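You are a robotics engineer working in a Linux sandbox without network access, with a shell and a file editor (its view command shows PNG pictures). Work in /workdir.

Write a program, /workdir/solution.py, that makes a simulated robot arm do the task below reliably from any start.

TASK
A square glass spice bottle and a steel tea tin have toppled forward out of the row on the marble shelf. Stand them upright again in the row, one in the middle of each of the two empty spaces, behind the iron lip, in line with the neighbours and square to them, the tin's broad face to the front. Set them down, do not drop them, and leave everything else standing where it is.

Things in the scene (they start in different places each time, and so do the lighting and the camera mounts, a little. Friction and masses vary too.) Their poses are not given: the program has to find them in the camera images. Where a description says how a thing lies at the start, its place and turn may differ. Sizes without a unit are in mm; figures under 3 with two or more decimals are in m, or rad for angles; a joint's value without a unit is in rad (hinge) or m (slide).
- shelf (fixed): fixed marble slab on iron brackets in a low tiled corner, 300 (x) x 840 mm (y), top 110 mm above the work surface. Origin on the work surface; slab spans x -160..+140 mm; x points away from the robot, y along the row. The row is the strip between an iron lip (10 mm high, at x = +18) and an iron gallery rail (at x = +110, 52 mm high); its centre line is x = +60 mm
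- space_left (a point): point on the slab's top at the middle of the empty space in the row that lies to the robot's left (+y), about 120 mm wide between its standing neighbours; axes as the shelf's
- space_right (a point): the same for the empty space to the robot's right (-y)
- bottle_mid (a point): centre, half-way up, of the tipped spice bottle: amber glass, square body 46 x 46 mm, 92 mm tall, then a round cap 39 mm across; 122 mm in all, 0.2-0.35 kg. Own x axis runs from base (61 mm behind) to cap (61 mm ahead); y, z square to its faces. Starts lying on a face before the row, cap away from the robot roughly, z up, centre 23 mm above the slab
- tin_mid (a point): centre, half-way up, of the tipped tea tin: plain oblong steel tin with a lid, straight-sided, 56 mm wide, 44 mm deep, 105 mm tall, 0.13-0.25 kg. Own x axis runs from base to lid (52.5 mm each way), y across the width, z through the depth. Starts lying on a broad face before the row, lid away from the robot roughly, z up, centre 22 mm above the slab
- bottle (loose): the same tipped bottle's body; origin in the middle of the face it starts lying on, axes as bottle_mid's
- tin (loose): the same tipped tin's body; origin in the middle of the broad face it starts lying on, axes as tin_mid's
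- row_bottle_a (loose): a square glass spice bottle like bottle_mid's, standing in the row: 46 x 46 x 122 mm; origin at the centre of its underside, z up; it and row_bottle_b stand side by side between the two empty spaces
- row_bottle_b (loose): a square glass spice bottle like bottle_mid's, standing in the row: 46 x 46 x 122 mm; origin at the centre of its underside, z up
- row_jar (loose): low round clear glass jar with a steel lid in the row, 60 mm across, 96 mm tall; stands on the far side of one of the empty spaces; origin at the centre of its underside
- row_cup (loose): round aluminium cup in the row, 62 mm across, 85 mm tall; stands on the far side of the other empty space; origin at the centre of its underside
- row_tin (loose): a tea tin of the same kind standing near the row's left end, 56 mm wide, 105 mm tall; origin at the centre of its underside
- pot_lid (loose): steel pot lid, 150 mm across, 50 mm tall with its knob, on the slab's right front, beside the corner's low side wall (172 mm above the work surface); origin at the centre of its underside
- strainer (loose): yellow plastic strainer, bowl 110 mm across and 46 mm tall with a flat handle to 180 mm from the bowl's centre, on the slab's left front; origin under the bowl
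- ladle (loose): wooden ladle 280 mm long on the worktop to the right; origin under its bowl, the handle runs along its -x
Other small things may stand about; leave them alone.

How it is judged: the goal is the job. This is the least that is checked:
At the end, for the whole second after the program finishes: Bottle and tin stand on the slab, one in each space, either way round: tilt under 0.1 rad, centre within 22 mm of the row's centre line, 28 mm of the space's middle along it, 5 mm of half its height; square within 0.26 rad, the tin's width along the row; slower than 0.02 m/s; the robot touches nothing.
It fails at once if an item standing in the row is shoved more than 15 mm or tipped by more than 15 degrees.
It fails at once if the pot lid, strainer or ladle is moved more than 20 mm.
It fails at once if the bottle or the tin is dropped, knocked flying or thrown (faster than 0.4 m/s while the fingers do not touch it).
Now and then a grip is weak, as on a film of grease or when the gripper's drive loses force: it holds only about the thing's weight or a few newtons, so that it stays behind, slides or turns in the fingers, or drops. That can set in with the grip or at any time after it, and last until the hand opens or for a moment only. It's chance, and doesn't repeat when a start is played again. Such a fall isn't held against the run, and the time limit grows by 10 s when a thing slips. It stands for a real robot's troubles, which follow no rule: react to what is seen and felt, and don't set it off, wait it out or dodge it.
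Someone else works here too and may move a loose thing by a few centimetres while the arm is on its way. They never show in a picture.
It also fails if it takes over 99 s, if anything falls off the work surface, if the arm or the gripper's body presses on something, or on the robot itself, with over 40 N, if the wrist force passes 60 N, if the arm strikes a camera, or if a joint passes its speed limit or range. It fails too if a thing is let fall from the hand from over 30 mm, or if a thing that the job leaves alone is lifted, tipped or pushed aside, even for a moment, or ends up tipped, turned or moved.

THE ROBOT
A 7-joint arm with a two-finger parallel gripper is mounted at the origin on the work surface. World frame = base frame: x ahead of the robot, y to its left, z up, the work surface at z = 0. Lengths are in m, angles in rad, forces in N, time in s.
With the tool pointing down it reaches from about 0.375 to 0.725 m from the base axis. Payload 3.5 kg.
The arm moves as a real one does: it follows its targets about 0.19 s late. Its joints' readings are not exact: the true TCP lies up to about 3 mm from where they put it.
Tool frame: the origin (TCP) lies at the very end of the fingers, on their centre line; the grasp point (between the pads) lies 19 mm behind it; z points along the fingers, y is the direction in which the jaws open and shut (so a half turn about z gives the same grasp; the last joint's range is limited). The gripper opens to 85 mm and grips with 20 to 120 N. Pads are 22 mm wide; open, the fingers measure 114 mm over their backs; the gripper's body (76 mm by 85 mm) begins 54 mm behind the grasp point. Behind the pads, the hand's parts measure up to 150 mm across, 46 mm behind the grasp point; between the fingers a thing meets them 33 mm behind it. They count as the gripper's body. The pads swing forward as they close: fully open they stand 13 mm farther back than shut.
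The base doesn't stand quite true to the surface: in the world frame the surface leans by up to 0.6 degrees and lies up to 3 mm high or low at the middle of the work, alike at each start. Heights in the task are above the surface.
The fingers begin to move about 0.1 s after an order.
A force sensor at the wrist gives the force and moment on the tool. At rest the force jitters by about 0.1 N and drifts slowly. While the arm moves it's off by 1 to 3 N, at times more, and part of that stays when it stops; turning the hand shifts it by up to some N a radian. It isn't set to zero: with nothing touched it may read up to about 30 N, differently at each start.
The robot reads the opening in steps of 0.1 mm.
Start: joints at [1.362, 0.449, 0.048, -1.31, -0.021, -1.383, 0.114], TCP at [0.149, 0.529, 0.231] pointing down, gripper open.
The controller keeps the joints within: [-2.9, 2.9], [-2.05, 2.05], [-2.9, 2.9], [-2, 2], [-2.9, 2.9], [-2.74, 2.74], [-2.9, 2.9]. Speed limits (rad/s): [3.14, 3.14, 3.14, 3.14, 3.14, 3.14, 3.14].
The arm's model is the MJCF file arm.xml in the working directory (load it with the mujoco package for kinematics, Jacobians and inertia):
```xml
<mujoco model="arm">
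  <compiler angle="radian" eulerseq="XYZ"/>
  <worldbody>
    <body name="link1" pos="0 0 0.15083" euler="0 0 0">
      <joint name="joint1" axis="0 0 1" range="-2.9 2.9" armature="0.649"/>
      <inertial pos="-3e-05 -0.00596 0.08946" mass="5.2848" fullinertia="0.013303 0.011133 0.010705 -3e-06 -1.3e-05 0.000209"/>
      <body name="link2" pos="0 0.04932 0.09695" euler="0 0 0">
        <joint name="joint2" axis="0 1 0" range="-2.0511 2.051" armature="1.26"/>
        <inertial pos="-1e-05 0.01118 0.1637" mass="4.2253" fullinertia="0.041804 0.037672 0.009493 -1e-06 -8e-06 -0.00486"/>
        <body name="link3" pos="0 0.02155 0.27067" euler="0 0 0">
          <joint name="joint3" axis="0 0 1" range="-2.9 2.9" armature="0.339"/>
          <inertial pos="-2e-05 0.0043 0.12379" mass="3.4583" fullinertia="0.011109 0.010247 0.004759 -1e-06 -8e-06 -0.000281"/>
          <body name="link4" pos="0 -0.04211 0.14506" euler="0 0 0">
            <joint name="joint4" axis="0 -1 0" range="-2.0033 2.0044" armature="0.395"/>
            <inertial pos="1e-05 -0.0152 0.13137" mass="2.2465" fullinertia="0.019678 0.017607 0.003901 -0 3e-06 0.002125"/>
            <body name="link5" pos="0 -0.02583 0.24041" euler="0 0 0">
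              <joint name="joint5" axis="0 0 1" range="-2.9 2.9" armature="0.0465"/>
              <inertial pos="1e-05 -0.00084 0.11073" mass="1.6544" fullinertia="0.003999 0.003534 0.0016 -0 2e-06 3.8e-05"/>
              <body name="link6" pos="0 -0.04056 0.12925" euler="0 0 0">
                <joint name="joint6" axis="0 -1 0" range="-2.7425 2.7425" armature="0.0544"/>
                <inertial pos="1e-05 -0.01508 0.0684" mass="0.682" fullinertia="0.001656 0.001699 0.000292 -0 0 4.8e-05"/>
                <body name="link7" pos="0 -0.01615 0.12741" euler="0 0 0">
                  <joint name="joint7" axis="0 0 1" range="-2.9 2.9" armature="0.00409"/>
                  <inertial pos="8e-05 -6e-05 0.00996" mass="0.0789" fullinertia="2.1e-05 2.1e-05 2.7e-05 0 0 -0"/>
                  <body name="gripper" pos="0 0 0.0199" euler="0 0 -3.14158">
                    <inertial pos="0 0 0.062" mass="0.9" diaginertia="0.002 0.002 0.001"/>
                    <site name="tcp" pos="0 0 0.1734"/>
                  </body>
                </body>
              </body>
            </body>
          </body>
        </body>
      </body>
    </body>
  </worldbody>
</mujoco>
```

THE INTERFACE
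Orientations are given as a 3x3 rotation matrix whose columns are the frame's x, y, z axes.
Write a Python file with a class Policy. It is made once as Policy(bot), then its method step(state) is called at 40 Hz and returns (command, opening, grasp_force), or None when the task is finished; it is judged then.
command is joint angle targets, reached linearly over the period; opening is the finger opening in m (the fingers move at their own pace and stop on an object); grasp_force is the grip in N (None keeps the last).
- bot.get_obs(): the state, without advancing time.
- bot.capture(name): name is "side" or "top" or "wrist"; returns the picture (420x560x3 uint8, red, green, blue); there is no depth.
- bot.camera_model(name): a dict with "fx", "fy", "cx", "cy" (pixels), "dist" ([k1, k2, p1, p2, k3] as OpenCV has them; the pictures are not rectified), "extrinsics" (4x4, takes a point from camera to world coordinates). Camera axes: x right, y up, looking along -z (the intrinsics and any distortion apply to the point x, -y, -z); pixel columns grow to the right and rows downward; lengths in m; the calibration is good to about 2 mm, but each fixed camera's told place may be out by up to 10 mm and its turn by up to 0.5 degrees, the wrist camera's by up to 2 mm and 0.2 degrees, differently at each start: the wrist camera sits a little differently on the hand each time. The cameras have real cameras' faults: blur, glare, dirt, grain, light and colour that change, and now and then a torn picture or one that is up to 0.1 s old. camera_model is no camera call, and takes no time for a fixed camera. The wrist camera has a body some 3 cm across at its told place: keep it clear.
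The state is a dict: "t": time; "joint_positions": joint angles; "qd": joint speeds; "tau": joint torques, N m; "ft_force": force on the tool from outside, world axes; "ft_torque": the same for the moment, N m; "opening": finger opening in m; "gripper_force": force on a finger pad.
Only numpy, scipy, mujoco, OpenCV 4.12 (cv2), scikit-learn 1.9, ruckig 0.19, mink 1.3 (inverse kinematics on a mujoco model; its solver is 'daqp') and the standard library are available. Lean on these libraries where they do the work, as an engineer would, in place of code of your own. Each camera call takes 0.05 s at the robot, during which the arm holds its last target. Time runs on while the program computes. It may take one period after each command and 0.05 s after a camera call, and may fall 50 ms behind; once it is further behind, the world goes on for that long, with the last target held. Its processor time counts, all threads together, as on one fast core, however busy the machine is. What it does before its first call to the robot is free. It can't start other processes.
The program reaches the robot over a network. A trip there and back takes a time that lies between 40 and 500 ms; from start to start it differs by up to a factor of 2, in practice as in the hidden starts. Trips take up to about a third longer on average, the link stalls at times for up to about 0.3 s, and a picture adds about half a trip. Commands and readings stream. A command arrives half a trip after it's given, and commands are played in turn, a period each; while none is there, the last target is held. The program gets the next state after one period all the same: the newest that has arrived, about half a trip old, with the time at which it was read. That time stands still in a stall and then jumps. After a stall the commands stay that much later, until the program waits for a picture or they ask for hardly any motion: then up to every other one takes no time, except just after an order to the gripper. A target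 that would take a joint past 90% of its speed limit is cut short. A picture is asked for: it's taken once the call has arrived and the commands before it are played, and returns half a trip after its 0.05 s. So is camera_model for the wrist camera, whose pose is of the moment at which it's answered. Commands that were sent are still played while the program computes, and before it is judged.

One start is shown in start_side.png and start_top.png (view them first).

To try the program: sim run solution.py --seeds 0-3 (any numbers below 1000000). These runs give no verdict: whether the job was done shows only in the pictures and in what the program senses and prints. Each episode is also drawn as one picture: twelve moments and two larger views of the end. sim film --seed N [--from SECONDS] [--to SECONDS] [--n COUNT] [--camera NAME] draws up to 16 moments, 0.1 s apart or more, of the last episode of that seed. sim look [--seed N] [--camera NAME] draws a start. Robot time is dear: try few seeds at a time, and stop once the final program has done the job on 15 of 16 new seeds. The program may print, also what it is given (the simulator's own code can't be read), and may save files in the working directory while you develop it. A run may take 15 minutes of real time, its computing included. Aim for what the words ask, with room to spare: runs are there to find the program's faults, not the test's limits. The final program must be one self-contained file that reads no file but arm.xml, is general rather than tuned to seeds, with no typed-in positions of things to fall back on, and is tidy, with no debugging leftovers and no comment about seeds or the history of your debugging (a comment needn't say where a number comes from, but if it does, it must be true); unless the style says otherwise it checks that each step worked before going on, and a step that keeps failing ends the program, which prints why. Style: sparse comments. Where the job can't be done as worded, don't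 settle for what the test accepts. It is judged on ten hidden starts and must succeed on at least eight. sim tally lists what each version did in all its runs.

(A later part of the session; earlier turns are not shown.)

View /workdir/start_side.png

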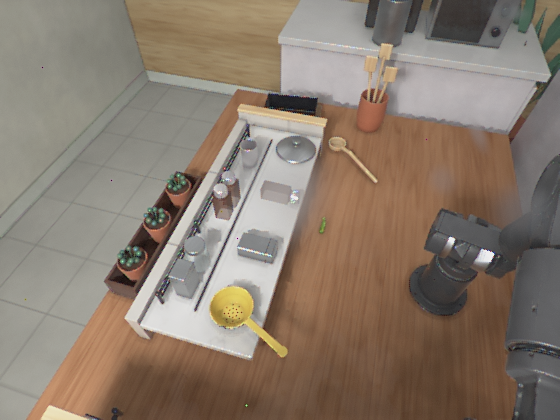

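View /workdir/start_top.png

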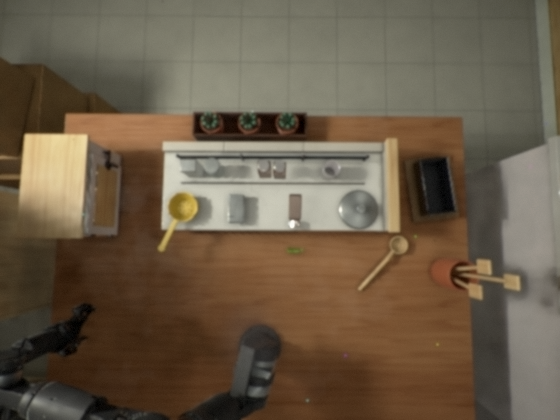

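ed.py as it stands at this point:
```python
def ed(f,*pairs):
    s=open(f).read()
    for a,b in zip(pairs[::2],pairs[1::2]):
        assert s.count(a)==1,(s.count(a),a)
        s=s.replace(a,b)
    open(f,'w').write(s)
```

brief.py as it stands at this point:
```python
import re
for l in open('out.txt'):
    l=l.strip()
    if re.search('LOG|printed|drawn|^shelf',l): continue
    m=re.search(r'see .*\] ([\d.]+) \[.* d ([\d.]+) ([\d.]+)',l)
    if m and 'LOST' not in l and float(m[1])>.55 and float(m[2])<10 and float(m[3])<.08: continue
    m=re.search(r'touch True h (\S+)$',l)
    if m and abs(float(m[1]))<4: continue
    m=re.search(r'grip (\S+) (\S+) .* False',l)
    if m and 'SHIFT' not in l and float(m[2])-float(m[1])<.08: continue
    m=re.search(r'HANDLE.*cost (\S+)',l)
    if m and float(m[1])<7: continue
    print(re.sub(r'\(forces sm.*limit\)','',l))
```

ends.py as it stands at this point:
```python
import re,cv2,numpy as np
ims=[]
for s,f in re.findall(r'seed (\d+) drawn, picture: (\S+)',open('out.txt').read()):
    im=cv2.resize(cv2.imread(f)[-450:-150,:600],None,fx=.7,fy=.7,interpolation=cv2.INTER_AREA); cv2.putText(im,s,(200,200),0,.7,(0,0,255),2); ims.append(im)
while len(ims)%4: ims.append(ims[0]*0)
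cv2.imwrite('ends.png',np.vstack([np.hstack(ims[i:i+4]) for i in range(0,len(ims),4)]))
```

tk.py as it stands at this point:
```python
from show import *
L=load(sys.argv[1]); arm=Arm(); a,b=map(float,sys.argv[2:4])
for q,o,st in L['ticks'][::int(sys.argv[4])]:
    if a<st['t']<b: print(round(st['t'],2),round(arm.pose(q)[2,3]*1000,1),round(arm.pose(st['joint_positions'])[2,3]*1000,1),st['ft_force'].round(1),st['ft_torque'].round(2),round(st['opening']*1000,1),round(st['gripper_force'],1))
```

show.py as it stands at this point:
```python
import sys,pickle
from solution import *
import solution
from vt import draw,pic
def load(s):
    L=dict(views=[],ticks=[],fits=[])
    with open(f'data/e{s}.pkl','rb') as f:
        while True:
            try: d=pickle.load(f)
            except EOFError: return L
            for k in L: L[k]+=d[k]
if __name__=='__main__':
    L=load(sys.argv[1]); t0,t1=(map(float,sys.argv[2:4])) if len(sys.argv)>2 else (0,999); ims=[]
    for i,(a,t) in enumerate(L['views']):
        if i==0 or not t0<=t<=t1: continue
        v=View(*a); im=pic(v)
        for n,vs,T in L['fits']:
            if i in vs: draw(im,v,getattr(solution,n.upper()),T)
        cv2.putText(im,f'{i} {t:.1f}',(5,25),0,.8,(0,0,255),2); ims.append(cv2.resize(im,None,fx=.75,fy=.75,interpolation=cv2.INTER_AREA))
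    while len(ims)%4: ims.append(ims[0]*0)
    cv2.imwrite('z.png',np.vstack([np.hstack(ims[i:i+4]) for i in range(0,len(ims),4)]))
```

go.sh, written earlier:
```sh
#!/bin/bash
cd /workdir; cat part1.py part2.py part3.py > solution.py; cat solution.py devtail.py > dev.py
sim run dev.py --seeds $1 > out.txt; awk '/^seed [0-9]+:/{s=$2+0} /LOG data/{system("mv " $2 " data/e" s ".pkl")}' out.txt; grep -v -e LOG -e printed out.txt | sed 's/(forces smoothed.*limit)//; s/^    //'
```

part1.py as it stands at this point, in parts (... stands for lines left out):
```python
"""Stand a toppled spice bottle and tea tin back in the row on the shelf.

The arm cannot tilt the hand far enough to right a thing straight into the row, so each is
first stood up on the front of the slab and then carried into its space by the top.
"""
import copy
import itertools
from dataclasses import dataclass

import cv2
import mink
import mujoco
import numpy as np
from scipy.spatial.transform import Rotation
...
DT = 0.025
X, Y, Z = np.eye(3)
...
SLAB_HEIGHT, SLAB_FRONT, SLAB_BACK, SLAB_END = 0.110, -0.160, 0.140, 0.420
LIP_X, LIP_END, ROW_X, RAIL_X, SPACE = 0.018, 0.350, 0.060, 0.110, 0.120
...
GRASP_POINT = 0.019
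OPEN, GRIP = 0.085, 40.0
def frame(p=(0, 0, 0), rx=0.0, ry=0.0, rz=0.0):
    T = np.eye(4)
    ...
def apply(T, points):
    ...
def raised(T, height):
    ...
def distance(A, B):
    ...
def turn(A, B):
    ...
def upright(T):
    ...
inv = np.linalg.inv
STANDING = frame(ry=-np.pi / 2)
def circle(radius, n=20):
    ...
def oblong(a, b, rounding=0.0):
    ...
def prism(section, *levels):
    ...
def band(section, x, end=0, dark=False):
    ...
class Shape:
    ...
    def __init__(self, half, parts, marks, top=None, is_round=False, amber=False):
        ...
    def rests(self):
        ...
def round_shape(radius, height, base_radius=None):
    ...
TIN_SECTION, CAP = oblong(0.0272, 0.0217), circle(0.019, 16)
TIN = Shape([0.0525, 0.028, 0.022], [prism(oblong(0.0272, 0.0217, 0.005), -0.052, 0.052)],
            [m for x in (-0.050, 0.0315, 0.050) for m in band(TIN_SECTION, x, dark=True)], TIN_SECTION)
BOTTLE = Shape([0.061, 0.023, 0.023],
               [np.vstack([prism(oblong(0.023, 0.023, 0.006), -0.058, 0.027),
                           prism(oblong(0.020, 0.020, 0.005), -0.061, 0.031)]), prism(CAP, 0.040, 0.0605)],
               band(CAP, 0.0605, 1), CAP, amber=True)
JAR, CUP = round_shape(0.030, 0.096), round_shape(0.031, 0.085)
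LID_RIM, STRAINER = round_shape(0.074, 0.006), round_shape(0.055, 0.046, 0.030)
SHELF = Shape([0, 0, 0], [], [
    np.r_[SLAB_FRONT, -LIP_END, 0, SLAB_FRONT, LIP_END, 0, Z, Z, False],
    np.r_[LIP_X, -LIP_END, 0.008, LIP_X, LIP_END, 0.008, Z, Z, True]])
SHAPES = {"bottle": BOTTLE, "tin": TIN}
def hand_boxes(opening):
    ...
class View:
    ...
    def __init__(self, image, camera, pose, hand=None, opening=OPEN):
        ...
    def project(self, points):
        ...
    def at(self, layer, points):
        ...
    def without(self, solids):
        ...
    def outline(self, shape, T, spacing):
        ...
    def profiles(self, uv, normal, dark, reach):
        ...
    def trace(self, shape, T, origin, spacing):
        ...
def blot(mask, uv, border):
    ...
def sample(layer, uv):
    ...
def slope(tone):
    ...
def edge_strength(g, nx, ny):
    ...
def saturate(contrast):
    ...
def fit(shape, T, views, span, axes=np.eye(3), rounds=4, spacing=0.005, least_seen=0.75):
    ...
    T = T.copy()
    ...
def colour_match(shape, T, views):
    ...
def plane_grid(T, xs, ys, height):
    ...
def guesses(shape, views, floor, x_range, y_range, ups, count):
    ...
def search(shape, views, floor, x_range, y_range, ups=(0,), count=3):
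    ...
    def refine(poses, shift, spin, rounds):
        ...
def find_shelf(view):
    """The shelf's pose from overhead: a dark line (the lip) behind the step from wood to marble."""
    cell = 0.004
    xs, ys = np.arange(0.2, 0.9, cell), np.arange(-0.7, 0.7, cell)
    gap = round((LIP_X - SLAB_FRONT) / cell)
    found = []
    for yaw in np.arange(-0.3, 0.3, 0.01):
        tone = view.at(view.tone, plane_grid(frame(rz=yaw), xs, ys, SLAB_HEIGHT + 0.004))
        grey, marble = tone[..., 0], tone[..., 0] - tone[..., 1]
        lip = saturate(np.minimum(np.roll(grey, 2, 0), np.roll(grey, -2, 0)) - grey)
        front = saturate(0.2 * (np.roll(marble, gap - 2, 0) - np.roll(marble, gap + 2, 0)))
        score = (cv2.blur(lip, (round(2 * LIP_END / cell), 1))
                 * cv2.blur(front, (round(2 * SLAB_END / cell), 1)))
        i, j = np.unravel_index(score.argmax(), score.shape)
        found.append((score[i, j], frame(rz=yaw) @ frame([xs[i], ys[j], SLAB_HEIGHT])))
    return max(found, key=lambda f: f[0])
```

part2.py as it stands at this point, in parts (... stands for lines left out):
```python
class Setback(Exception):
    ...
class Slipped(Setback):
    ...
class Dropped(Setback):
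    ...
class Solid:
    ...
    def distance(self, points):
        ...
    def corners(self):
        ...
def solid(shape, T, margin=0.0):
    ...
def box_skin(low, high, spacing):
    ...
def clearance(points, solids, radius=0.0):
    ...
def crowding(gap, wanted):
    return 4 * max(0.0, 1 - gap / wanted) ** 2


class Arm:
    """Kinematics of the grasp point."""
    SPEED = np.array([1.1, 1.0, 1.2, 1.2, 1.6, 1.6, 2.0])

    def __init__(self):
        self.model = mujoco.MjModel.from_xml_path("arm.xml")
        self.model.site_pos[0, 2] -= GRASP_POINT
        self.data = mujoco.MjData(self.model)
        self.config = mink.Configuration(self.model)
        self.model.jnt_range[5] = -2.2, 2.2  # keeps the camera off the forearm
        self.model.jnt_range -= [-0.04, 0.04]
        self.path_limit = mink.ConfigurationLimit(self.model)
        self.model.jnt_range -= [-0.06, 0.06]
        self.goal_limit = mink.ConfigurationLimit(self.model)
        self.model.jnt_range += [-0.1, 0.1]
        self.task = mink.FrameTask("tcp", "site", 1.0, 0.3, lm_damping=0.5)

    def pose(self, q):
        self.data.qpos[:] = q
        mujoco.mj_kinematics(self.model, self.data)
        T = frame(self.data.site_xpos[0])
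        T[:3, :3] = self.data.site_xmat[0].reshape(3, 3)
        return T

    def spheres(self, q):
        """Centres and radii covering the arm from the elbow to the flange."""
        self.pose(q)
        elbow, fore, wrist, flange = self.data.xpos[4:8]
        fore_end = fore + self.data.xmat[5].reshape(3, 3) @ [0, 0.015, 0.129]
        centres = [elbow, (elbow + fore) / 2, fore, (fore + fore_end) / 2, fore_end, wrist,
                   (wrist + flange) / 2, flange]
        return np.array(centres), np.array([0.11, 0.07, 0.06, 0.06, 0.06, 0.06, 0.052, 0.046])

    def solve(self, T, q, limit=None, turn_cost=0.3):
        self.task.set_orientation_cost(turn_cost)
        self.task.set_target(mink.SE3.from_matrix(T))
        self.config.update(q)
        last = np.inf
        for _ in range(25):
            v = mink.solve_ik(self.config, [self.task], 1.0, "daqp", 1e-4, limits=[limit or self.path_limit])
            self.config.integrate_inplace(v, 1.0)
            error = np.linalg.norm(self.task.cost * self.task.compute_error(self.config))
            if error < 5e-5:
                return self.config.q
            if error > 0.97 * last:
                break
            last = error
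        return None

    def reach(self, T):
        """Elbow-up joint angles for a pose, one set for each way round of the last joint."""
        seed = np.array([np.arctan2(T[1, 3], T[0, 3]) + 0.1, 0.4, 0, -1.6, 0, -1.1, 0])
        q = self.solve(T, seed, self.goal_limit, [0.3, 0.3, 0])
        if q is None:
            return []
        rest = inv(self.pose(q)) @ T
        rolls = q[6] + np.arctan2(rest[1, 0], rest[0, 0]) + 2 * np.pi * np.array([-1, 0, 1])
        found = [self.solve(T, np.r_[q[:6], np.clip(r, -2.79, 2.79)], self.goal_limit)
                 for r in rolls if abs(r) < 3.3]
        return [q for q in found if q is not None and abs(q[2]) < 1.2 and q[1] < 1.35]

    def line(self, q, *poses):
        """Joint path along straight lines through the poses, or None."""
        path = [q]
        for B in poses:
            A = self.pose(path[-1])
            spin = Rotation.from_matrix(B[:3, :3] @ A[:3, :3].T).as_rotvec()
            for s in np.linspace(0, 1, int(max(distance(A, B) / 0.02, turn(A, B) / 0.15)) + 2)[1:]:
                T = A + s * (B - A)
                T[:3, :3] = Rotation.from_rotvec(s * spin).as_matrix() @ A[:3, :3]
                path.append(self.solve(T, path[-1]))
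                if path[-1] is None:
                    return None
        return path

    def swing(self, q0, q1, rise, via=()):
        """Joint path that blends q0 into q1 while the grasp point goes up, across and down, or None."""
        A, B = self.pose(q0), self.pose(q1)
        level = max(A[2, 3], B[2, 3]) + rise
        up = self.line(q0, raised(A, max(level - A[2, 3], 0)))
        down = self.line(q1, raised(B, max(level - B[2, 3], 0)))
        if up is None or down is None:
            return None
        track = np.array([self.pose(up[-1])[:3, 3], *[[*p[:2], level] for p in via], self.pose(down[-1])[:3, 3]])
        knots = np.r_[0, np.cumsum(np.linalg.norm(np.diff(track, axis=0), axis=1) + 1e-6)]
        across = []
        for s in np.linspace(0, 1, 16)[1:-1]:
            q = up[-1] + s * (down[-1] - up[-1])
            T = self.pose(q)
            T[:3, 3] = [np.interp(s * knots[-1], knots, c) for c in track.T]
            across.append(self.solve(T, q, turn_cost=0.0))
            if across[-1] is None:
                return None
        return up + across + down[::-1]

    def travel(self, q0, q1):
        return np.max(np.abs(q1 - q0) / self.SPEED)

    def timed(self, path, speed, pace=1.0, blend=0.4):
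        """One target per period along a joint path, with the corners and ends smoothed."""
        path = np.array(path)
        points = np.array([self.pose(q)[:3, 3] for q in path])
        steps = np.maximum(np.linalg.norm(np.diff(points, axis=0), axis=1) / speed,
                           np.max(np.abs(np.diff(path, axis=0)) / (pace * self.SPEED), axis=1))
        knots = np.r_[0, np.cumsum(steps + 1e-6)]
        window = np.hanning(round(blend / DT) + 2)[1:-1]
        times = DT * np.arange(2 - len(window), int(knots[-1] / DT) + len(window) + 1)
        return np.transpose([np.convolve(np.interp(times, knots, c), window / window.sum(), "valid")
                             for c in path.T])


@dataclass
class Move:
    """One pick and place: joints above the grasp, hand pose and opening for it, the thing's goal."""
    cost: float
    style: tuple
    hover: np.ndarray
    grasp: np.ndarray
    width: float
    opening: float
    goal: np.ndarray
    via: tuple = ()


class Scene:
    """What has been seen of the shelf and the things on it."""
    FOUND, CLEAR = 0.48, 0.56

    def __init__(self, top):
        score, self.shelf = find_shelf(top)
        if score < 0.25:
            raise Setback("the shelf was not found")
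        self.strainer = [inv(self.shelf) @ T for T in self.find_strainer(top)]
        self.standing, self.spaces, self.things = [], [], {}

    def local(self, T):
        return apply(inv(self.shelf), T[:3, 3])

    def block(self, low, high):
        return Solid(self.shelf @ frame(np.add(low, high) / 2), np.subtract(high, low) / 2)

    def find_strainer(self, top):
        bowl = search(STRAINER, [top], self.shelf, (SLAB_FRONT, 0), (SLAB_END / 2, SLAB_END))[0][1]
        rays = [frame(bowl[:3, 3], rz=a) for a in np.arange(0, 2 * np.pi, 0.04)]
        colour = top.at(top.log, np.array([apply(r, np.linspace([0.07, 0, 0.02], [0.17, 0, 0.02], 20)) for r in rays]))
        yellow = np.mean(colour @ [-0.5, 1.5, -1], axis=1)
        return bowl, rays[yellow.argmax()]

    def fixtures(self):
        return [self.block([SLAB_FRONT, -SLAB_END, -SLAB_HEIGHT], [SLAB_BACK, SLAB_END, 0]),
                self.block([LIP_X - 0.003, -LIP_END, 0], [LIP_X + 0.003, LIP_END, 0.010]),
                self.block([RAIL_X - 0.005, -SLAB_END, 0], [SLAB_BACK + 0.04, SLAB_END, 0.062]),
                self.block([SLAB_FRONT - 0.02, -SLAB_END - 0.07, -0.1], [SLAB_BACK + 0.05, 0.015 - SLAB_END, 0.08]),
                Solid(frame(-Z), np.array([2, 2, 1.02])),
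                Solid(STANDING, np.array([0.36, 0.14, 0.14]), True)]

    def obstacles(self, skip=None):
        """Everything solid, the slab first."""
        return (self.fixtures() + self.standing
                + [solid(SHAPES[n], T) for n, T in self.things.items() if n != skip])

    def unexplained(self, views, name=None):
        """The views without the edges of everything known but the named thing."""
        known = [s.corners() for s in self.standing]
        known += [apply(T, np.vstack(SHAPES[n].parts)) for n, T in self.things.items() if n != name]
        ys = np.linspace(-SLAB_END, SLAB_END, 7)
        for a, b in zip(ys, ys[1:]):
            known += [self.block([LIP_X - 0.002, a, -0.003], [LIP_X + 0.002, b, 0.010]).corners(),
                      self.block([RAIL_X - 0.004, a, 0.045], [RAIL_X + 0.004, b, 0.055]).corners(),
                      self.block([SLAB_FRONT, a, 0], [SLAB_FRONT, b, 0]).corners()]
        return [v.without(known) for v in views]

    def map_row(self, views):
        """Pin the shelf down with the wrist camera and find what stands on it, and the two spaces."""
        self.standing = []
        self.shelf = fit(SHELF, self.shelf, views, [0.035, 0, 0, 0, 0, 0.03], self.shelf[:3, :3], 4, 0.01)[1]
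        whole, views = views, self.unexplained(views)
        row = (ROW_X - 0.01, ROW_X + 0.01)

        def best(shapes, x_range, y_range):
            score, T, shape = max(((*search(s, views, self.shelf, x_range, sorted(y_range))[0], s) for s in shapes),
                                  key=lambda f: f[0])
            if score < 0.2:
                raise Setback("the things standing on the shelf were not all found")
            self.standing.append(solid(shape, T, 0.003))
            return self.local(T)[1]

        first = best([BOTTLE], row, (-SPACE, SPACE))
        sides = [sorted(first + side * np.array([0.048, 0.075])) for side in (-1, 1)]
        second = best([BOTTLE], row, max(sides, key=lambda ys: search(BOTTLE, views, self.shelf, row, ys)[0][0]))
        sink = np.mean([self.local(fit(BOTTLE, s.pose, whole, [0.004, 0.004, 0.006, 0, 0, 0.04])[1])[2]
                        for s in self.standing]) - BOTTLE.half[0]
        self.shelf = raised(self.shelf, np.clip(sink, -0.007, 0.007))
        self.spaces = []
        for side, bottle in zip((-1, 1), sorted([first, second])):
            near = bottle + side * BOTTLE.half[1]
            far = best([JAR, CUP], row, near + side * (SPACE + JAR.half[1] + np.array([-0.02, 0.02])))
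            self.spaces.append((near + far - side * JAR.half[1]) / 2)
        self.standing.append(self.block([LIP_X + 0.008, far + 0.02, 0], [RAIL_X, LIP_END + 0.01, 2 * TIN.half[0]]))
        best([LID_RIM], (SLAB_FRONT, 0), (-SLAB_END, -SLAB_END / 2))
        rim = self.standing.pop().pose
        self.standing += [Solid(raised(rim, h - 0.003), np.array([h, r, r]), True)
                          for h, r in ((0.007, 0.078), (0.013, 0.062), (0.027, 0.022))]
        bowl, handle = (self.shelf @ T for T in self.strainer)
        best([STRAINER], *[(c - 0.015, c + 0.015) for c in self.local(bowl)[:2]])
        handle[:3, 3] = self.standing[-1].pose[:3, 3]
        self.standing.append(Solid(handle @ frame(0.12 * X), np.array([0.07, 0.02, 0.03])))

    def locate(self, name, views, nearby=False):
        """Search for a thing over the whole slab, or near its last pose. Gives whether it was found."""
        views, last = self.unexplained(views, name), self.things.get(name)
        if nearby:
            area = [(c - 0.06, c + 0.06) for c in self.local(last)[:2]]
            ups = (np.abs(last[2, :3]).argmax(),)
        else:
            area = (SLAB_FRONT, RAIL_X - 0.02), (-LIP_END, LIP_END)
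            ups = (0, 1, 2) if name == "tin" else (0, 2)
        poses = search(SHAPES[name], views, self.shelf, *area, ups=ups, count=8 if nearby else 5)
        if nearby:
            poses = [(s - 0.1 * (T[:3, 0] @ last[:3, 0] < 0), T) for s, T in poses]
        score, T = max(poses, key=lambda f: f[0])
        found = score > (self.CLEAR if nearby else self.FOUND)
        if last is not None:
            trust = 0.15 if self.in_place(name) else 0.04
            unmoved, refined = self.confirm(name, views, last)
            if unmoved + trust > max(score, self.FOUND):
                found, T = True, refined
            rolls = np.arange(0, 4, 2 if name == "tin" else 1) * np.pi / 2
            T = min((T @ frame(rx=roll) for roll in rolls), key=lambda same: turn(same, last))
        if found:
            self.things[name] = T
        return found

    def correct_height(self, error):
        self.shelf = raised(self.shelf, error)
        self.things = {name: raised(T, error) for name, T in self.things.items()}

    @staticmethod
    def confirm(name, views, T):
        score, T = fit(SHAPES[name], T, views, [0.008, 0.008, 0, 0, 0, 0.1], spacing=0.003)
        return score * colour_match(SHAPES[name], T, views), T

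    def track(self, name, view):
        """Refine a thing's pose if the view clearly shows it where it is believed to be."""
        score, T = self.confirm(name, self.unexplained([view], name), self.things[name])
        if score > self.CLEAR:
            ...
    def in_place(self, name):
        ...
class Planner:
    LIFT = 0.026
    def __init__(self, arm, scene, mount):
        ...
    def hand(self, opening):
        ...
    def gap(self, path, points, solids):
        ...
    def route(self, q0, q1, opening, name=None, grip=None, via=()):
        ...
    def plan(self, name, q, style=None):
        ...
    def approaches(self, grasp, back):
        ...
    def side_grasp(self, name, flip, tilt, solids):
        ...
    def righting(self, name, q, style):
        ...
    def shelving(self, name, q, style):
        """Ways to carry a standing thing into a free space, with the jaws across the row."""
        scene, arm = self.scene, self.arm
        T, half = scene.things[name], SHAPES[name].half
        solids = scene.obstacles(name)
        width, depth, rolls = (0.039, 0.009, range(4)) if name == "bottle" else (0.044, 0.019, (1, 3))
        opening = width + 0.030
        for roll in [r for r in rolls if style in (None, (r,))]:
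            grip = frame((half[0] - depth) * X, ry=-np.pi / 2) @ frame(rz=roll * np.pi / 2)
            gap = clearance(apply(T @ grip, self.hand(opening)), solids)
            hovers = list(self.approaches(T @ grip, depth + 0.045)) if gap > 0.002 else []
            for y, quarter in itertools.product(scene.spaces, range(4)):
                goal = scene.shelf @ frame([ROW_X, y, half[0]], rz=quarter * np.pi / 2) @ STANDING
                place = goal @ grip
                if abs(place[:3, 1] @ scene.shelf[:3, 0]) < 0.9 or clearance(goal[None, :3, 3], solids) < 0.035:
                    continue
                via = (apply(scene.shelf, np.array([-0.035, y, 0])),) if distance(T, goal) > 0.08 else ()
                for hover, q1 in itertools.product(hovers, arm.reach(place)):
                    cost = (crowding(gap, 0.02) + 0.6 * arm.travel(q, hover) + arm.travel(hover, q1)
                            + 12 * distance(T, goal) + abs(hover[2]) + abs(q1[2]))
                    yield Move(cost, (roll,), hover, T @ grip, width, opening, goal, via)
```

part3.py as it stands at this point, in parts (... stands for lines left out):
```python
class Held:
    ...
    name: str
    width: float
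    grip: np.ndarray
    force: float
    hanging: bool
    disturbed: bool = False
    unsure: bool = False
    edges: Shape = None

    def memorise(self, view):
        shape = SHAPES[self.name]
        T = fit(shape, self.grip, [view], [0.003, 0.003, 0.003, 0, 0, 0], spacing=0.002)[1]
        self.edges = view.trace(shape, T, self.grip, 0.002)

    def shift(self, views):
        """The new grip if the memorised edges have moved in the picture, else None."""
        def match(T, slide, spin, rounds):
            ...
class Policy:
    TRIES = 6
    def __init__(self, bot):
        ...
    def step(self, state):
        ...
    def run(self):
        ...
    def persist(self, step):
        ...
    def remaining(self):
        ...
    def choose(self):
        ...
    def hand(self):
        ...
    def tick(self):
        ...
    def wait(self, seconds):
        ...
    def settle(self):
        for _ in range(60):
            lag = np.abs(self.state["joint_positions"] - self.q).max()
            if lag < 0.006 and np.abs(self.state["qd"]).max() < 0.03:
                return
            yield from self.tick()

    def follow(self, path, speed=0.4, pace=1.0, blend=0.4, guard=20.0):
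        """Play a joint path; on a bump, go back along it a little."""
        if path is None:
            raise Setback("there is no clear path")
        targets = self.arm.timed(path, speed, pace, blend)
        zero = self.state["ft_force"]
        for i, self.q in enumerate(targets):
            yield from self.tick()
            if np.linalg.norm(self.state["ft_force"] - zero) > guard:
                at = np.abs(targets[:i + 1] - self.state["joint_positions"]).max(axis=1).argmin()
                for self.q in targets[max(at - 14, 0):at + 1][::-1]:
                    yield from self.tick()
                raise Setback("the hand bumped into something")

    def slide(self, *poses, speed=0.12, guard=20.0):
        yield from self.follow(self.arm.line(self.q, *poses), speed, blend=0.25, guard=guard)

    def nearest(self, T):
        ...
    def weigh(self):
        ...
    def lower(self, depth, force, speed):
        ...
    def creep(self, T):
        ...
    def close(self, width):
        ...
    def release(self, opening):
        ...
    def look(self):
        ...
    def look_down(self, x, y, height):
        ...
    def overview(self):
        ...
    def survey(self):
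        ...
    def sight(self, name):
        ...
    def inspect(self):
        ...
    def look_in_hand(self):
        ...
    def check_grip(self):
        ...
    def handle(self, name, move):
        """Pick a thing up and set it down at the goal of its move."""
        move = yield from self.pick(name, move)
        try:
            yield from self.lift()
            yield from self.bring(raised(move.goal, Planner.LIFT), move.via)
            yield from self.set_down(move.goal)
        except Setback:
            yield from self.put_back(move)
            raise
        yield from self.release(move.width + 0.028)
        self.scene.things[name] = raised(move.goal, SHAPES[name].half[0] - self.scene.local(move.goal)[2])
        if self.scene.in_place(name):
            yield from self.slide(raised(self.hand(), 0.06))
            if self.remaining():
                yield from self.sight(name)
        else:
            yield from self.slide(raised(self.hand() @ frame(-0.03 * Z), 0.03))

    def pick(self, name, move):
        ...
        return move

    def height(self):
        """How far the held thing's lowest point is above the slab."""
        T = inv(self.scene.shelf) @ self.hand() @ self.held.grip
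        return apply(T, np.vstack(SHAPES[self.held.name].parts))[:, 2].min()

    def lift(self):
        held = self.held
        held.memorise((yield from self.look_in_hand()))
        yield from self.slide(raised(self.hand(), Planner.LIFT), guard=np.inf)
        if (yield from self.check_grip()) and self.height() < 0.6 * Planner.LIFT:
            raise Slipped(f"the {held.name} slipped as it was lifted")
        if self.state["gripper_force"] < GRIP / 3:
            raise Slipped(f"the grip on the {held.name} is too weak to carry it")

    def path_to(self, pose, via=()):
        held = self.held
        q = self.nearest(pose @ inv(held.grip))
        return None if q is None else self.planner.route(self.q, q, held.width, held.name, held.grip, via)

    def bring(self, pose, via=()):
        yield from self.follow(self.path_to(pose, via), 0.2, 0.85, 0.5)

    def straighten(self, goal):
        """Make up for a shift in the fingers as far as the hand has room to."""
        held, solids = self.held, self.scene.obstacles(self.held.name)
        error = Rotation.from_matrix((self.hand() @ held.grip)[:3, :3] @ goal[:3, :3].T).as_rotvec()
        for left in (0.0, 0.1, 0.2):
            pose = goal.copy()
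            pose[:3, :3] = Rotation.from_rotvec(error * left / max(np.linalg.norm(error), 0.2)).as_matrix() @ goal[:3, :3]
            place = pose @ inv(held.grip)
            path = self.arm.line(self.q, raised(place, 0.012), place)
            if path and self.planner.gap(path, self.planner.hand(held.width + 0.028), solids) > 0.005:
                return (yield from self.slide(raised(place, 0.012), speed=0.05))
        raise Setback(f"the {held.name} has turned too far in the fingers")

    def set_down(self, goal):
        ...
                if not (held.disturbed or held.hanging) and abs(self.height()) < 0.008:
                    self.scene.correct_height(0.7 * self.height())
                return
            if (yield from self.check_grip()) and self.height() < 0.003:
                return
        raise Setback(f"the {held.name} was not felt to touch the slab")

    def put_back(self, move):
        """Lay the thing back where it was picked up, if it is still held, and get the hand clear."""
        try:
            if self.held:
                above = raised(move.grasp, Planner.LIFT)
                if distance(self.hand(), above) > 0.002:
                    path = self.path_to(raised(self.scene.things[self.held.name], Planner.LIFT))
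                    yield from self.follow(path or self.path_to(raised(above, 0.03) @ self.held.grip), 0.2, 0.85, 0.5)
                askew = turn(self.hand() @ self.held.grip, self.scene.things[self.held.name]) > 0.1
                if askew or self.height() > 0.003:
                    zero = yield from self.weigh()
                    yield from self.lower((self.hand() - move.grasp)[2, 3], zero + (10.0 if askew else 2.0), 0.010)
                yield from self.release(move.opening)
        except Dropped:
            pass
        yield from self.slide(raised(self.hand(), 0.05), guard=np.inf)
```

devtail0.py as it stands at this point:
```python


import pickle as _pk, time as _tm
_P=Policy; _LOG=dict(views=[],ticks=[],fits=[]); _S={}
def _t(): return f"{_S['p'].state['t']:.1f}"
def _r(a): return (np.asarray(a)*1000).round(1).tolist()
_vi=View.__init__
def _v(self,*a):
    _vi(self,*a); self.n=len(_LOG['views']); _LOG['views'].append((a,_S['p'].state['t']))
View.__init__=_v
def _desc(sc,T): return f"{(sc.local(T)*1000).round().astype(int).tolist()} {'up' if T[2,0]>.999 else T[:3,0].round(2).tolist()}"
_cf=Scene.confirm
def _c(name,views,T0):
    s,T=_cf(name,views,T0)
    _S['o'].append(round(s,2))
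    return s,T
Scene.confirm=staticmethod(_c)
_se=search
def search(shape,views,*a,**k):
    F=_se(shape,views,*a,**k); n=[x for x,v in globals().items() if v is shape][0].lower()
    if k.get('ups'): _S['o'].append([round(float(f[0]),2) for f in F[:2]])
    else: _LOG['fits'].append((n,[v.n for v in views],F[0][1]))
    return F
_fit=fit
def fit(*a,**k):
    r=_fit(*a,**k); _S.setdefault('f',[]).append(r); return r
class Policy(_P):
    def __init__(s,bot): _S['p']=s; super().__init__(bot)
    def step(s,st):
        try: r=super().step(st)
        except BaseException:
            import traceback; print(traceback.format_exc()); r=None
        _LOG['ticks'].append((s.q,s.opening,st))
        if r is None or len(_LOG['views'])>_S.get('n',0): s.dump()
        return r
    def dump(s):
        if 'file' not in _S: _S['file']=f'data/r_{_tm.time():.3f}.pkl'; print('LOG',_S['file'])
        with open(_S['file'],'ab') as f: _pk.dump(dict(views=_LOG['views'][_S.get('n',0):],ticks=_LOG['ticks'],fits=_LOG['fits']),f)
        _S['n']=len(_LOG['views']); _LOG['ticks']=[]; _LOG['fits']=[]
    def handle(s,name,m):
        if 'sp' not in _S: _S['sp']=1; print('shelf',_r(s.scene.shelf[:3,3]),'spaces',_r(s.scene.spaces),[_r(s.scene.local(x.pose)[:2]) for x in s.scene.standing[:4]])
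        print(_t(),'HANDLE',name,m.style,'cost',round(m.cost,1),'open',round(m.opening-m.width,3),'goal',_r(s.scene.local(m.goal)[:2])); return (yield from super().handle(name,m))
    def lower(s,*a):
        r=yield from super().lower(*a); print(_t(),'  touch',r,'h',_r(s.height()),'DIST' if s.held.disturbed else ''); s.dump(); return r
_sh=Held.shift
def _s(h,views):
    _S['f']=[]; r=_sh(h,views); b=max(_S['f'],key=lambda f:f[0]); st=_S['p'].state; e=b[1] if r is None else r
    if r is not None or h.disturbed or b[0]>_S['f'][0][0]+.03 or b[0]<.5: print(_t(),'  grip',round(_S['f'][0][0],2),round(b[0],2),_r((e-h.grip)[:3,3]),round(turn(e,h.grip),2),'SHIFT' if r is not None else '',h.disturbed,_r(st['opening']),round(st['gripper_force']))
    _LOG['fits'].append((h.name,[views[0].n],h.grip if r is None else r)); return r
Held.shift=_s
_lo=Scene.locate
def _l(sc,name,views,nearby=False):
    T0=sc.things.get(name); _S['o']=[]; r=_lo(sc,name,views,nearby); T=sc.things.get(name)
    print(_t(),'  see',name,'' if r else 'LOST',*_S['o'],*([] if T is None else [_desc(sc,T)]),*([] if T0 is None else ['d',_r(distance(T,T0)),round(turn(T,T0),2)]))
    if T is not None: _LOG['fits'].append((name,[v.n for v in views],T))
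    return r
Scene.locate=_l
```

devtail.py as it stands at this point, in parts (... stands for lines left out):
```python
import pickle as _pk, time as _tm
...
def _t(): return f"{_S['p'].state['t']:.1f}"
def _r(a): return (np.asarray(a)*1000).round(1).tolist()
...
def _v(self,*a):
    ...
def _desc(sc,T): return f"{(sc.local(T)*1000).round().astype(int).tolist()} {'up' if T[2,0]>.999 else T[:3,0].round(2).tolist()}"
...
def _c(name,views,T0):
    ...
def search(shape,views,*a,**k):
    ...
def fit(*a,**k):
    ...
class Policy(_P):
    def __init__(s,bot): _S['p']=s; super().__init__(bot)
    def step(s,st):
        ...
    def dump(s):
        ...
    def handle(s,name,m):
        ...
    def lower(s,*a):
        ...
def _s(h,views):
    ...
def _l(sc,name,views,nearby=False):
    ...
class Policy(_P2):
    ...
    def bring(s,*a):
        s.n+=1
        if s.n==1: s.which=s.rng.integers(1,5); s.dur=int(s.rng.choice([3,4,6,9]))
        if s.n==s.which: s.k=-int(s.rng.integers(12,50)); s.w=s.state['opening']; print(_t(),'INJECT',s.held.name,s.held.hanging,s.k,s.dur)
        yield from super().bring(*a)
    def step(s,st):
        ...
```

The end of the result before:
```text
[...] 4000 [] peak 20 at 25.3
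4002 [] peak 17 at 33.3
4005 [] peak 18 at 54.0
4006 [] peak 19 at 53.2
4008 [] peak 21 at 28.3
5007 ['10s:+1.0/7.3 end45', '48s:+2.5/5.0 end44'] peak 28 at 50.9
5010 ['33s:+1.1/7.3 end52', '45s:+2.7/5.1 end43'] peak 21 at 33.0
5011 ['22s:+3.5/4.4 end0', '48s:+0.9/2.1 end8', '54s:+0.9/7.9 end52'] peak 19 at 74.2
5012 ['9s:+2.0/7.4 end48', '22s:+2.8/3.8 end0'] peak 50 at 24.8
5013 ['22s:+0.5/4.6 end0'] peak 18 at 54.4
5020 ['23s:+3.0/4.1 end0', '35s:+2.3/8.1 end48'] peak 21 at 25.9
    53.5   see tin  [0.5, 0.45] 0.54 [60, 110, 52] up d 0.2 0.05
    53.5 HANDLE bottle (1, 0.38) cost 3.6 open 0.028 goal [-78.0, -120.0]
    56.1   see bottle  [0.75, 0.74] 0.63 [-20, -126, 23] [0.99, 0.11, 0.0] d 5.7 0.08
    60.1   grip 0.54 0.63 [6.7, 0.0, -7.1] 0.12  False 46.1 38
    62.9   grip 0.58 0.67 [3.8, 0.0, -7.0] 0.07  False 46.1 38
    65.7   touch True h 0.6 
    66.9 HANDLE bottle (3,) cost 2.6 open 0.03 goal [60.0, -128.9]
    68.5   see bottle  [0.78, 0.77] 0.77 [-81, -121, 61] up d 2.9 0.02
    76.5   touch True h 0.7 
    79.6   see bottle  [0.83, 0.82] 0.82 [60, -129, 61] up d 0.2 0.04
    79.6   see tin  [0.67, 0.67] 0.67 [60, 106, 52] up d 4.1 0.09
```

```bash
cd /workdir; python - <<'E'
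from ed import ed
ed('part1.py',"frame([xs[i], ys[j], SLAB_HEIGHT])","frame([xs[i] - LIP_X, ys[j], SLAB_HEIGHT])")
ed('part2.py',"""        score, T = max(poses, key=lambda f: f[0])
""","""        score, T = max(poses, key=lambda f: f[0])
        if self.on_lip(name, T):
            score, T = self.confirm(name, views, T)
""","""    @staticmethod
    def confirm(name, views, T):
        score, T = fit(SHAPES[name], T, views, [0.008, 0.008, 0, 0, 0, 0.1], spacing=0.003)
""","""    def on_lip(self, name, T):
        x = apply(inv(self.shelf) @ T, np.vstack(SHAPES[name].parts))[:, 0]
        return x.min() + 0.004 < LIP_X < x.max() - 0.004

    def confirm(self, name, views, T):
        rise, lean = (0.008, 0.2) if self.on_lip(name, T) else (0, 0)
        score, T = fit(SHAPES[name], T, views, [0.008, 0.008, rise, 0, lean, 0.1], self.shelf[:3, :3], spacing=0.003)
""","if distance(T, goal) > 0.08 else ()","if scene.local(T)[0] < -0.02 else ()")
s=open('part3.py').read()
a=s.index("    def lift(self)"); b=s.index("    def straighten")
s=s[:a]+'''    def carry(self, move):
        held = self.held
        held.memorise((yield from self.look_in_hand()))
        yield from self.slide(raised(self.hand(), Planner.LIFT), guard=np.inf)

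        def slipping():
            before_lip = self.scene.local(self.hand())[0] < LIP_X - 0.04
            return held.hanging and before_lip and abs(self.state["gripper_force"] - force) > 4

        for _ in range(3):
            if (yield from self.check_grip()) and self.height() < 0.6 * Planner.LIFT:
                raise Slipped(f"the {held.name} slipped as it was lifted")
            force = self.state["gripper_force"]
            if force < GRIP / 2:
                raise Slipped(f"the grip on the {held.name} is too weak to carry it")
            if (yield from self.bring(raised(move.goal, Planner.LIFT), move.via, slipping)):
                return
        raise Setback(f"the {held.name} keeps slipping")

    def bring(self, pose, via=(), stop=None):
        held = self.held
        q = self.nearest(pose @ inv(held.grip))
        path = None if q is None else self.planner.route(self.q, q, held.width, held.name, held.grip, via)
        speed, guard = (0.08, 8.0) if held.hanging else (0.15, 15.0)
        return (yield from self.follow(path, speed, 0.85, 0.5, guard, stop))

'''+s[b:]
a=s.index("    def put_back")
s=s[:a]+'''    def put_down(self, move):
        """After a setback, stand a hanging thing down clear of the lip, or lay a lying one back."""
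        held, scene = self.held, self.scene
        yield from self.check_grip()
        if held.hanging:
            x = scene.local(self.hand())[0]
            if abs(x - LIP_X) < 0.035:
                shift = (ROW_X if x > LIP_X + 0.01 else LIP_X - 0.04) - x
                yield from self.slide(frame(shift * scene.shelf[:3, 0]) @ self.hand(), speed=0.05, guard=np.inf)
            scene.things[held.name] = raised(self.hand(), (move.grasp - self.hand())[2, 3]) @ held.first_grip
        elif distance(self.hand(), raised(move.grasp, Planner.LIFT)) > 0.002 or turn(self.hand(), move.grasp) > 0.02:
            yield from self.bring(raised(move.grasp, 2 * Planner.LIFT) @ held.grip)
        askew = not held.hanging and turn(held.grip, held.first_grip) > 0.1
        if askew or self.height() > 0.003:
            zero = yield from self.weigh()
            yield from self.lower((self.hand() - move.grasp)[2, 3], zero + (10.0 if askew else 2.0), 0.010)
        yield from self.release(move.opening)
'''
open('part3.py','w').write(s)
ed('part3.py',"""            yield from self.lift()
            yield from self.bring(raised(move.goal, Planner.LIFT), move.via)
""","            yield from self.carry(move)\n","""            yield from self.put_back(move)
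""","""            with contextlib.suppress(Dropped):
                if self.held:
                    yield from self.put_down(move)
            yield from self.slide(raised(self.hand(), 0.05), guard=np.inf)
""","blend=0.4, guard=20.0):","blend=0.4, guard=20.0, stop=None):",
'''"""Play a joint path; on a bump, go back along it a little."""''','''"""Play a joint path, going back a little on a bump. Gives False if told to stop on the way."""''',
"""                for self.q in targets[max(at - 14, 0):at + 1][::-1]:
""","""                for self.q in [*targets[i:at:-2], *targets[max(at - 14, 0):at + 1][::-1]]:
""",
"""something")
""","""something")
            if stop and stop():
                return False
        return True
""","""    edges: Shape = None
""","""    edges: Shape = None
    first_grip: np.ndarray = None
""","""        self.edges = view""","""        self.first_grip = self.grip
        self.edges = view""")
ed('part3.py',"[*targets[i:at:-2], *targets[max(at - 14, 0):at + 1][::-1]]","[*targets[i:at:-1 if speed > 0.1 else -8], *targets[max(at - 14, 0):at + 1][::-1]]")
ed('part1.py',"import copy\n","import contextlib\nimport copy\n")
ed('devtail.py',"Scene.confirm=staticmethod(_c)","Scene.confirm=_c","def _c(name","def _c(sc,name","_cf(name","_cf(sc,name","        yield from super().bring(*a)","        return (yield from super().bring(*a))","s.rng.integers(1,5)","s.rng.choice([1,1,2,3,3,4])")
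ed('devtail0.py',"Scene.confirm=staticmethod(_c)","Scene.confirm=_c","def _c(name","def _c(sc,name","_cf(name","_cf(sc,name")
E
./go.sh 15,16,17,19,21,23 >/dev/null; python brief.py | grep -v '^[34]\.. *see'; python ends.py
```

View /workdir/ends.png

```text
seed 15: ran (66.51 s, 2.63 s of it while the program computed)
peaks : {'wrist_N': 16.29, 'joint_speed': 0.67}
38.8 INJECT bottle False -45 6
41.5   grip 0.32 0.53 [-11.6, -0.0, 22.6] 0.23 SHIFT True 46.5 40
41.5   grip 0.32 0.52 [-12.1, -0.0, 23.8] 0.24 SHIFT True 46.5 40
41.5 s: the bottle has shifted in the fingers.
43.2   grip 0.53 0.56 [0.0, 0.0, 1.8] 0.07  True 44.6 47
44.9   touch True h 0.6 DIST
47.8   see bottle  [0.75, 0.74] 0.73 [-78, 42, 61] up d 2.2 0.1
60.3   see bottle LOST [0.24, 0.23] 0.24 [60, 112, 61] up d 0.0 0.0
60.3   see bottle LOST [0.25, 0.24] 0.24 [60, 112, 61] up d 0.0 0.0
60.3   see bottle LOST [0.29, 0.24] 0.25 [60, 112, 61] up d 0.0 0.0
60.3 s: the bottle is not where it should be.
The bottle and the tin stand in the row.
seed 16: ran (82.5 s, 3.59 s of it while the program computed)
peaks : {'wrist_N': 22.17, 'joint_speed': 0.66}
38.3   grip 0.31 0.82 [3.8, 0.0, 12.2] 0.0 SHIFT True 54.9 51
38.3   grip 0.34 0.82 [3.8, 0.0, 12.2] 0.0 SHIFT True 54.9 51
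38.3 s: the tin has shifted in the fingers.
39.0   grip 0.82 0.82 [-0.1, 0.0, 0.1] 0.0  True 54.9 51
41.0   touch True h 0.8 DIST
42.3 s: the tin slipped as it was lifted.
47.5 INJECT tin False -34 3
49.5 s: the tin slipped out of the fingers.
53.6   see tin  [0.64, 0.57] 0.2 [-74, 161, 22] [-0.63, 0.78, 0.0] d 40.5 0.71
The bottle and the tin stand in the row.
seed 17: ran (57.58 s, 2.27 s of it while the program computed)
peaks : {'wrist_N': 15.01, 'joint_speed': 0.73}
10.9 INJECT tin False -44 6
13.3   grip 0.14 0.58 [9.6, -0.0, 5.7] 0.1 SHIFT True 56.4 44
13.3   grip 0.14 0.59 [9.5, -0.0, 6.3] 0.08 SHIFT True 56.4 44
13.3 s: the tin has shifted in the fingers.
15.7   touch True h 3.2 DIST
The bottle and the tin stand in the row.
seed 19: ran (91.31 s, 3.23 s of it while the program computed)
peaks : {'wrist_N': 17.32, 'joint_speed': 0.65}
23.8   grip 0.44 0.7 [0.5, 0.0, 24.5] 0.01 SHIFT True 43.8 6
23.8   grip 0.46 0.7 [0.3, 0.0, 25.4] 0.0 SHIFT True 43.8 6
23.8 s: the tin has shifted in the fingers.
24.6   grip 0.68 0.69 [0.1, 0.0, -0.2] 0.0  True 43.8 6
25.8 s: the tin slipped as it was lifted.
45.8 INJECT bottle False -38 3
49.2   grip 0.25 0.81 [-9.6, 0.0, 11.3] 0.07 SHIFT True 45.6 41
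49.2   grip 0.26 0.81 [-9.7, 0.0, 11.4] 0.07 SHIFT True 45.6 41
49.2 s: the bottle has shifted in the fingers.
55.4   touch True h 2.4 DIST
56.7 s: the hand bumped into something.
61.0   see bottle  [0.74, 0.74] 0.67 [-65, 139, 23] [-0.98, 0.21, 0.0] d 16.0 0.02
61.0   see tin  [0.55, 0.52] 0.55 [58, -128, 53] up d 3.8 0.0
The bottle and the tin stand in the row.
seed 21: ran (75.55 s, 3.26 s of it while the program computed)
peaks : {'wrist_N': 17.49, 'joint_speed': 0.76}
36.6   grip 0.32 0.79 [6.1, 0.0, 21.9] 0.02 SHIFT True 45.6 10
36.6   grip 0.33 0.78 [5.9, 0.0, 21.9] 0.03 SHIFT True 45.6 10
36.6 s: the bottle has shifted in the fingers.
37.3   grip 0.79 0.82 [0.2, 0.0, 2.1] 0.03  True 45.6 10
38.5 s: the bottle slipped as it was lifted.
54.7 INJECT bottle True -37 9
56.9 s: the bottle slipped out of the fingers.
60.4   see bottle  [0.82, 0.81] 0.07 [-22, 94, 61] up d 65.6 0.25
The bottle and the tin stand in the row.
seed 23: ran (97.42 s, 3.16 s of it while the program computed)
peaks : {'wrist_N': 15.9, 'joint_speed': 0.66}
32.0 s: the hand bumped into something.
41.6 INJECT tin True -43 6
45.4   grip 0.28 0.51 [2.8, 0.0, 27.8] 0.0 SHIFT True 43.8 40
46.9   grip 0.28 0.51 [2.8, 0.0, 27.8] 0.0 SHIFT True 43.8 40
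46.9 s: the tin has shifted in the fingers.
49.0 s: the hand bumped into something.
73.0   grip 0.61 0.74 [-0.7, 0.0, -0.8] 0.03  False 45.6 43
81.5   grip 0.62 0.91 [-0.5, 0.0, 26.7] 0.0 SHIFT True 37.1 15
81.5   grip 0.62 0.91 [-0.5, 0.0, 25.6] 0.0 SHIFT True 37.1 15
81.5 s: the bottle has shifted in the fingers.
82.1   grip 0.91 0.91 [0.0, 0.0, -0.2] 0.0  True 37.1 15
83.3 s: the bottle slipped as it was lifted.
The bottle and the tin stand in the row.
6 run
```

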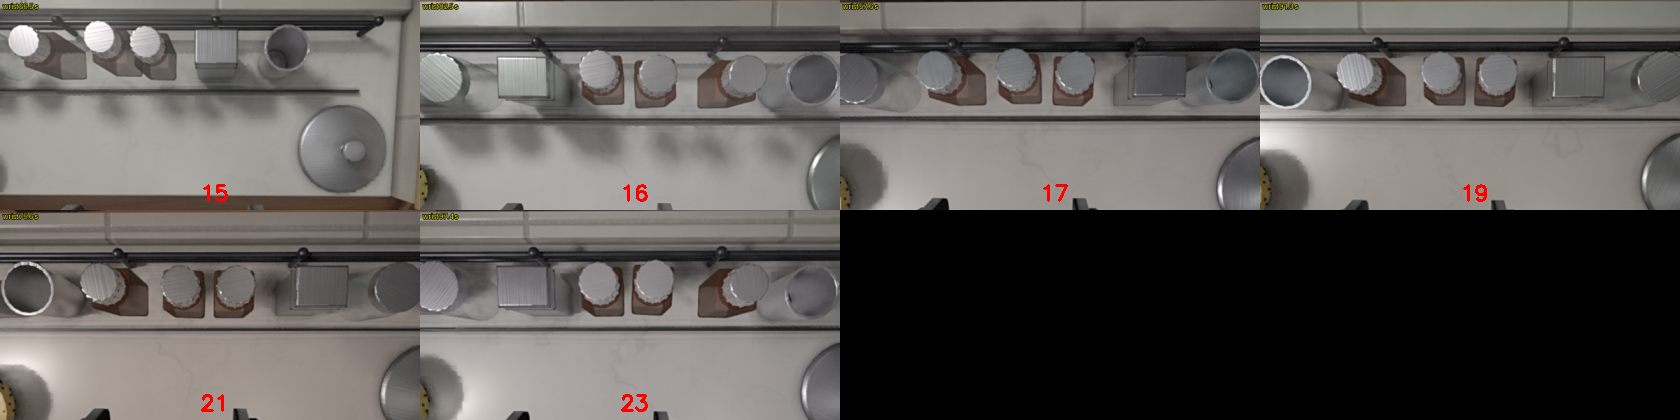

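```bash
cd /workdir; for s in 15 16 17 19 21 23; do cp data/e$s.pkl data/e$((6000+s)).pkl; done; awk '/^seed 23:/,0' out.txt | grep -E '^ +(2[5-9]|3[0-9])'; python tk.py 23 30.2 32 4; python show.py 15 60 61; cat > t6.py <<'E'
from show import *
for s in (6015,6016,6017,6019,6021,6023,4000,4002,4008,4018,5012,3014):
    L=load(s); R={n:[] for n in SHAPES}
    for n,vs,T in L['fits']:
        if n in SHAPES and len(vs)==1 and not np.allclose(L['views'][vs[0]][0][3],np.eye(4)):
            v=View(*L['views'][vs[0]][0]); b=SHAPES[n].parts[0]; p=apply(T,.85*b+.15*b.mean(0))[None]; R[n].append(round(float(np.mean(v.at(v.tone,p)[v.at(v.clear,p)>.5][:,1]>.15)),2))
    print(s,R)
E
python t6.py
```

View /workdir/z.png

```text
    30.8   touch True h 0.7 
    32.0 s: the hand bumped into something.
    35.6   see bottle  [0.82, 0.81] 0.82 [-78, -77, 23] [-0.98, 0.21, 0.0] d 1.9 0.01
    35.6   see tin  [0.75, 0.49] 0.7 [-22, 113, 52] up d 4.6 0.03
    35.6 HANDLE tin (3,) cost 1.9 open 0.03 goal [60.0, 117.7]
    37.9   see tin  [0.64, 0.63] 0.64 [-22, 114, 52] up d 1.6 0.05
30.29 192.6 196.2 [-9.3  7.6 -3. ] [-0.01 -0.1  -0.33] 43.5 41.9
30.39 191.6 195.2 [-9.5  7.5 -3. ] [-0.02 -0.1  -0.33] 43.5 41.9
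30.48 190.8 194.3 [-9.7  7.5 -2.9] [-0.01 -0.08 -0.33] 43.5 41.9
30.59 190.8 193.2 [-9.5  7.6 -2.7] [-0.01 -0.08 -0.33] 43.5 41.9
30.68 190.8 192.3 [-9.5  7.4 -3.2] [-0.01 -0.08 -0.33] 43.5 41.9
30.79 190.8 191.6 [-9.8  7.6 -0.7] [ 0.04 -0.03 -0.32] 43.5 42.2
30.89 191.6 191.6 [-10.    7.3   2.3] [ 0.07 -0.03 -0.32] 43.5 42.5
30.99 191.6 191.5 [-9.7  7.2  4.1] [ 0.09 -0.03 -0.33] 43.5 42.7
31.09 191.6 191.4 [-9.4  7.1 -0.4] [-0.03 -0.08 -0.33] 44.7 0.0
31.19 191.6 191.1 [-9.4  7.7 -0.4] [-0.03 -0.07 -0.32] 52.5 0.0
31.29 191.6 191.1 [-9.6  7.4 -0.2] [-0.02 -0.06 -0.33] 60.5 0.0
31.39 191.8 191.1 [-9.4  7.4 -1. ] [-0.02 -0.09 -0.33] 68.5 0.0
31.49 196.8 191.1 [-9.6  7.5 -0.7] [-0.03 -0.08 -0.33] 74.0 0.0
31.59 208.1 191.1 [-9.4  7.5 -0.7] [-0.02 -0.09 -0.33] 74.0 0.0
31.69 220.1 191.1 [-9.1  7.3 -1. ] [-0.01 -0.1  -0.33] 74.0 0.0
31.79 232.0 193.0 [-9.4  7.1 -2.1] [-0.01 -0.1  -0.32] 74.0 0.0
31.89 240.2 200.6 [-9.6  6.7 -1.9] [-0.01 -0.1  -0.32] 74.0 0.0
31.98 241.6 211.0 [-9.5  7.2 -0.5] [-0.02 -0.1  -0.32] 74.0 0.0
6015 {'bottle': [0.62, 0.27, 0.0, 0.0, 0.0], 'tin': [0.0, 0.0, 0.0]}
6016 {'bottle': [0.77, 0.33, 0.35, 0.65], 'tin': [0.0, 0.0, 0.0, 0.0, 0.0]}
6017 {'bottle': [1.0, 0.58, 0.5], 'tin': [0.0, 0.0, 0.0, 0.0]}
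6019 {'bottle': [0.98, 0.98, 0.46, 0.67], 'tin': [0.0, 0.0, 0.0, 0.0, 0.0]}
6021 {'bottle': [1.0, 1.0, 0.44, 0.44, 0.67], 'tin': [0.0, 0.0, 0.0, 0.0]}
6023 {'bottle': [0.98, 0.38, 0.4, 0.5], 'tin': [0.0, 0.0, 0.0, 0.0, 0.0, 0.0]}
4000 {'bottle': [0.96, 0.6, 0.67], 'tin': [0.0, 0.0, 0.0, 0.0]}
4002 {'bottle': [0.73, 0.83, 0.81, 0.38, 0.21, 0.44], 'tin': [0.0, 0.0, 0.0]}
4008 {'bottle': [0.77, 0.42, 0.42, 0.69], 'tin': [0.0, 0.0, 0.0]}
4018 {'bottle': [0.75, 0.38, 0.42], 'tin': [0.0, 0.0, 0.0, 0.0]}
5012 {'bottle': [0.79, 0.42, 0.75, 0.42, 0.48], 'tin': [0.0, 0.0, 0.0, 0.0]}
3014 {'bottle': [1.0, 0.33, 0.29], 'tin': [0.0, 0.0, 0.0, 0.0]}
```

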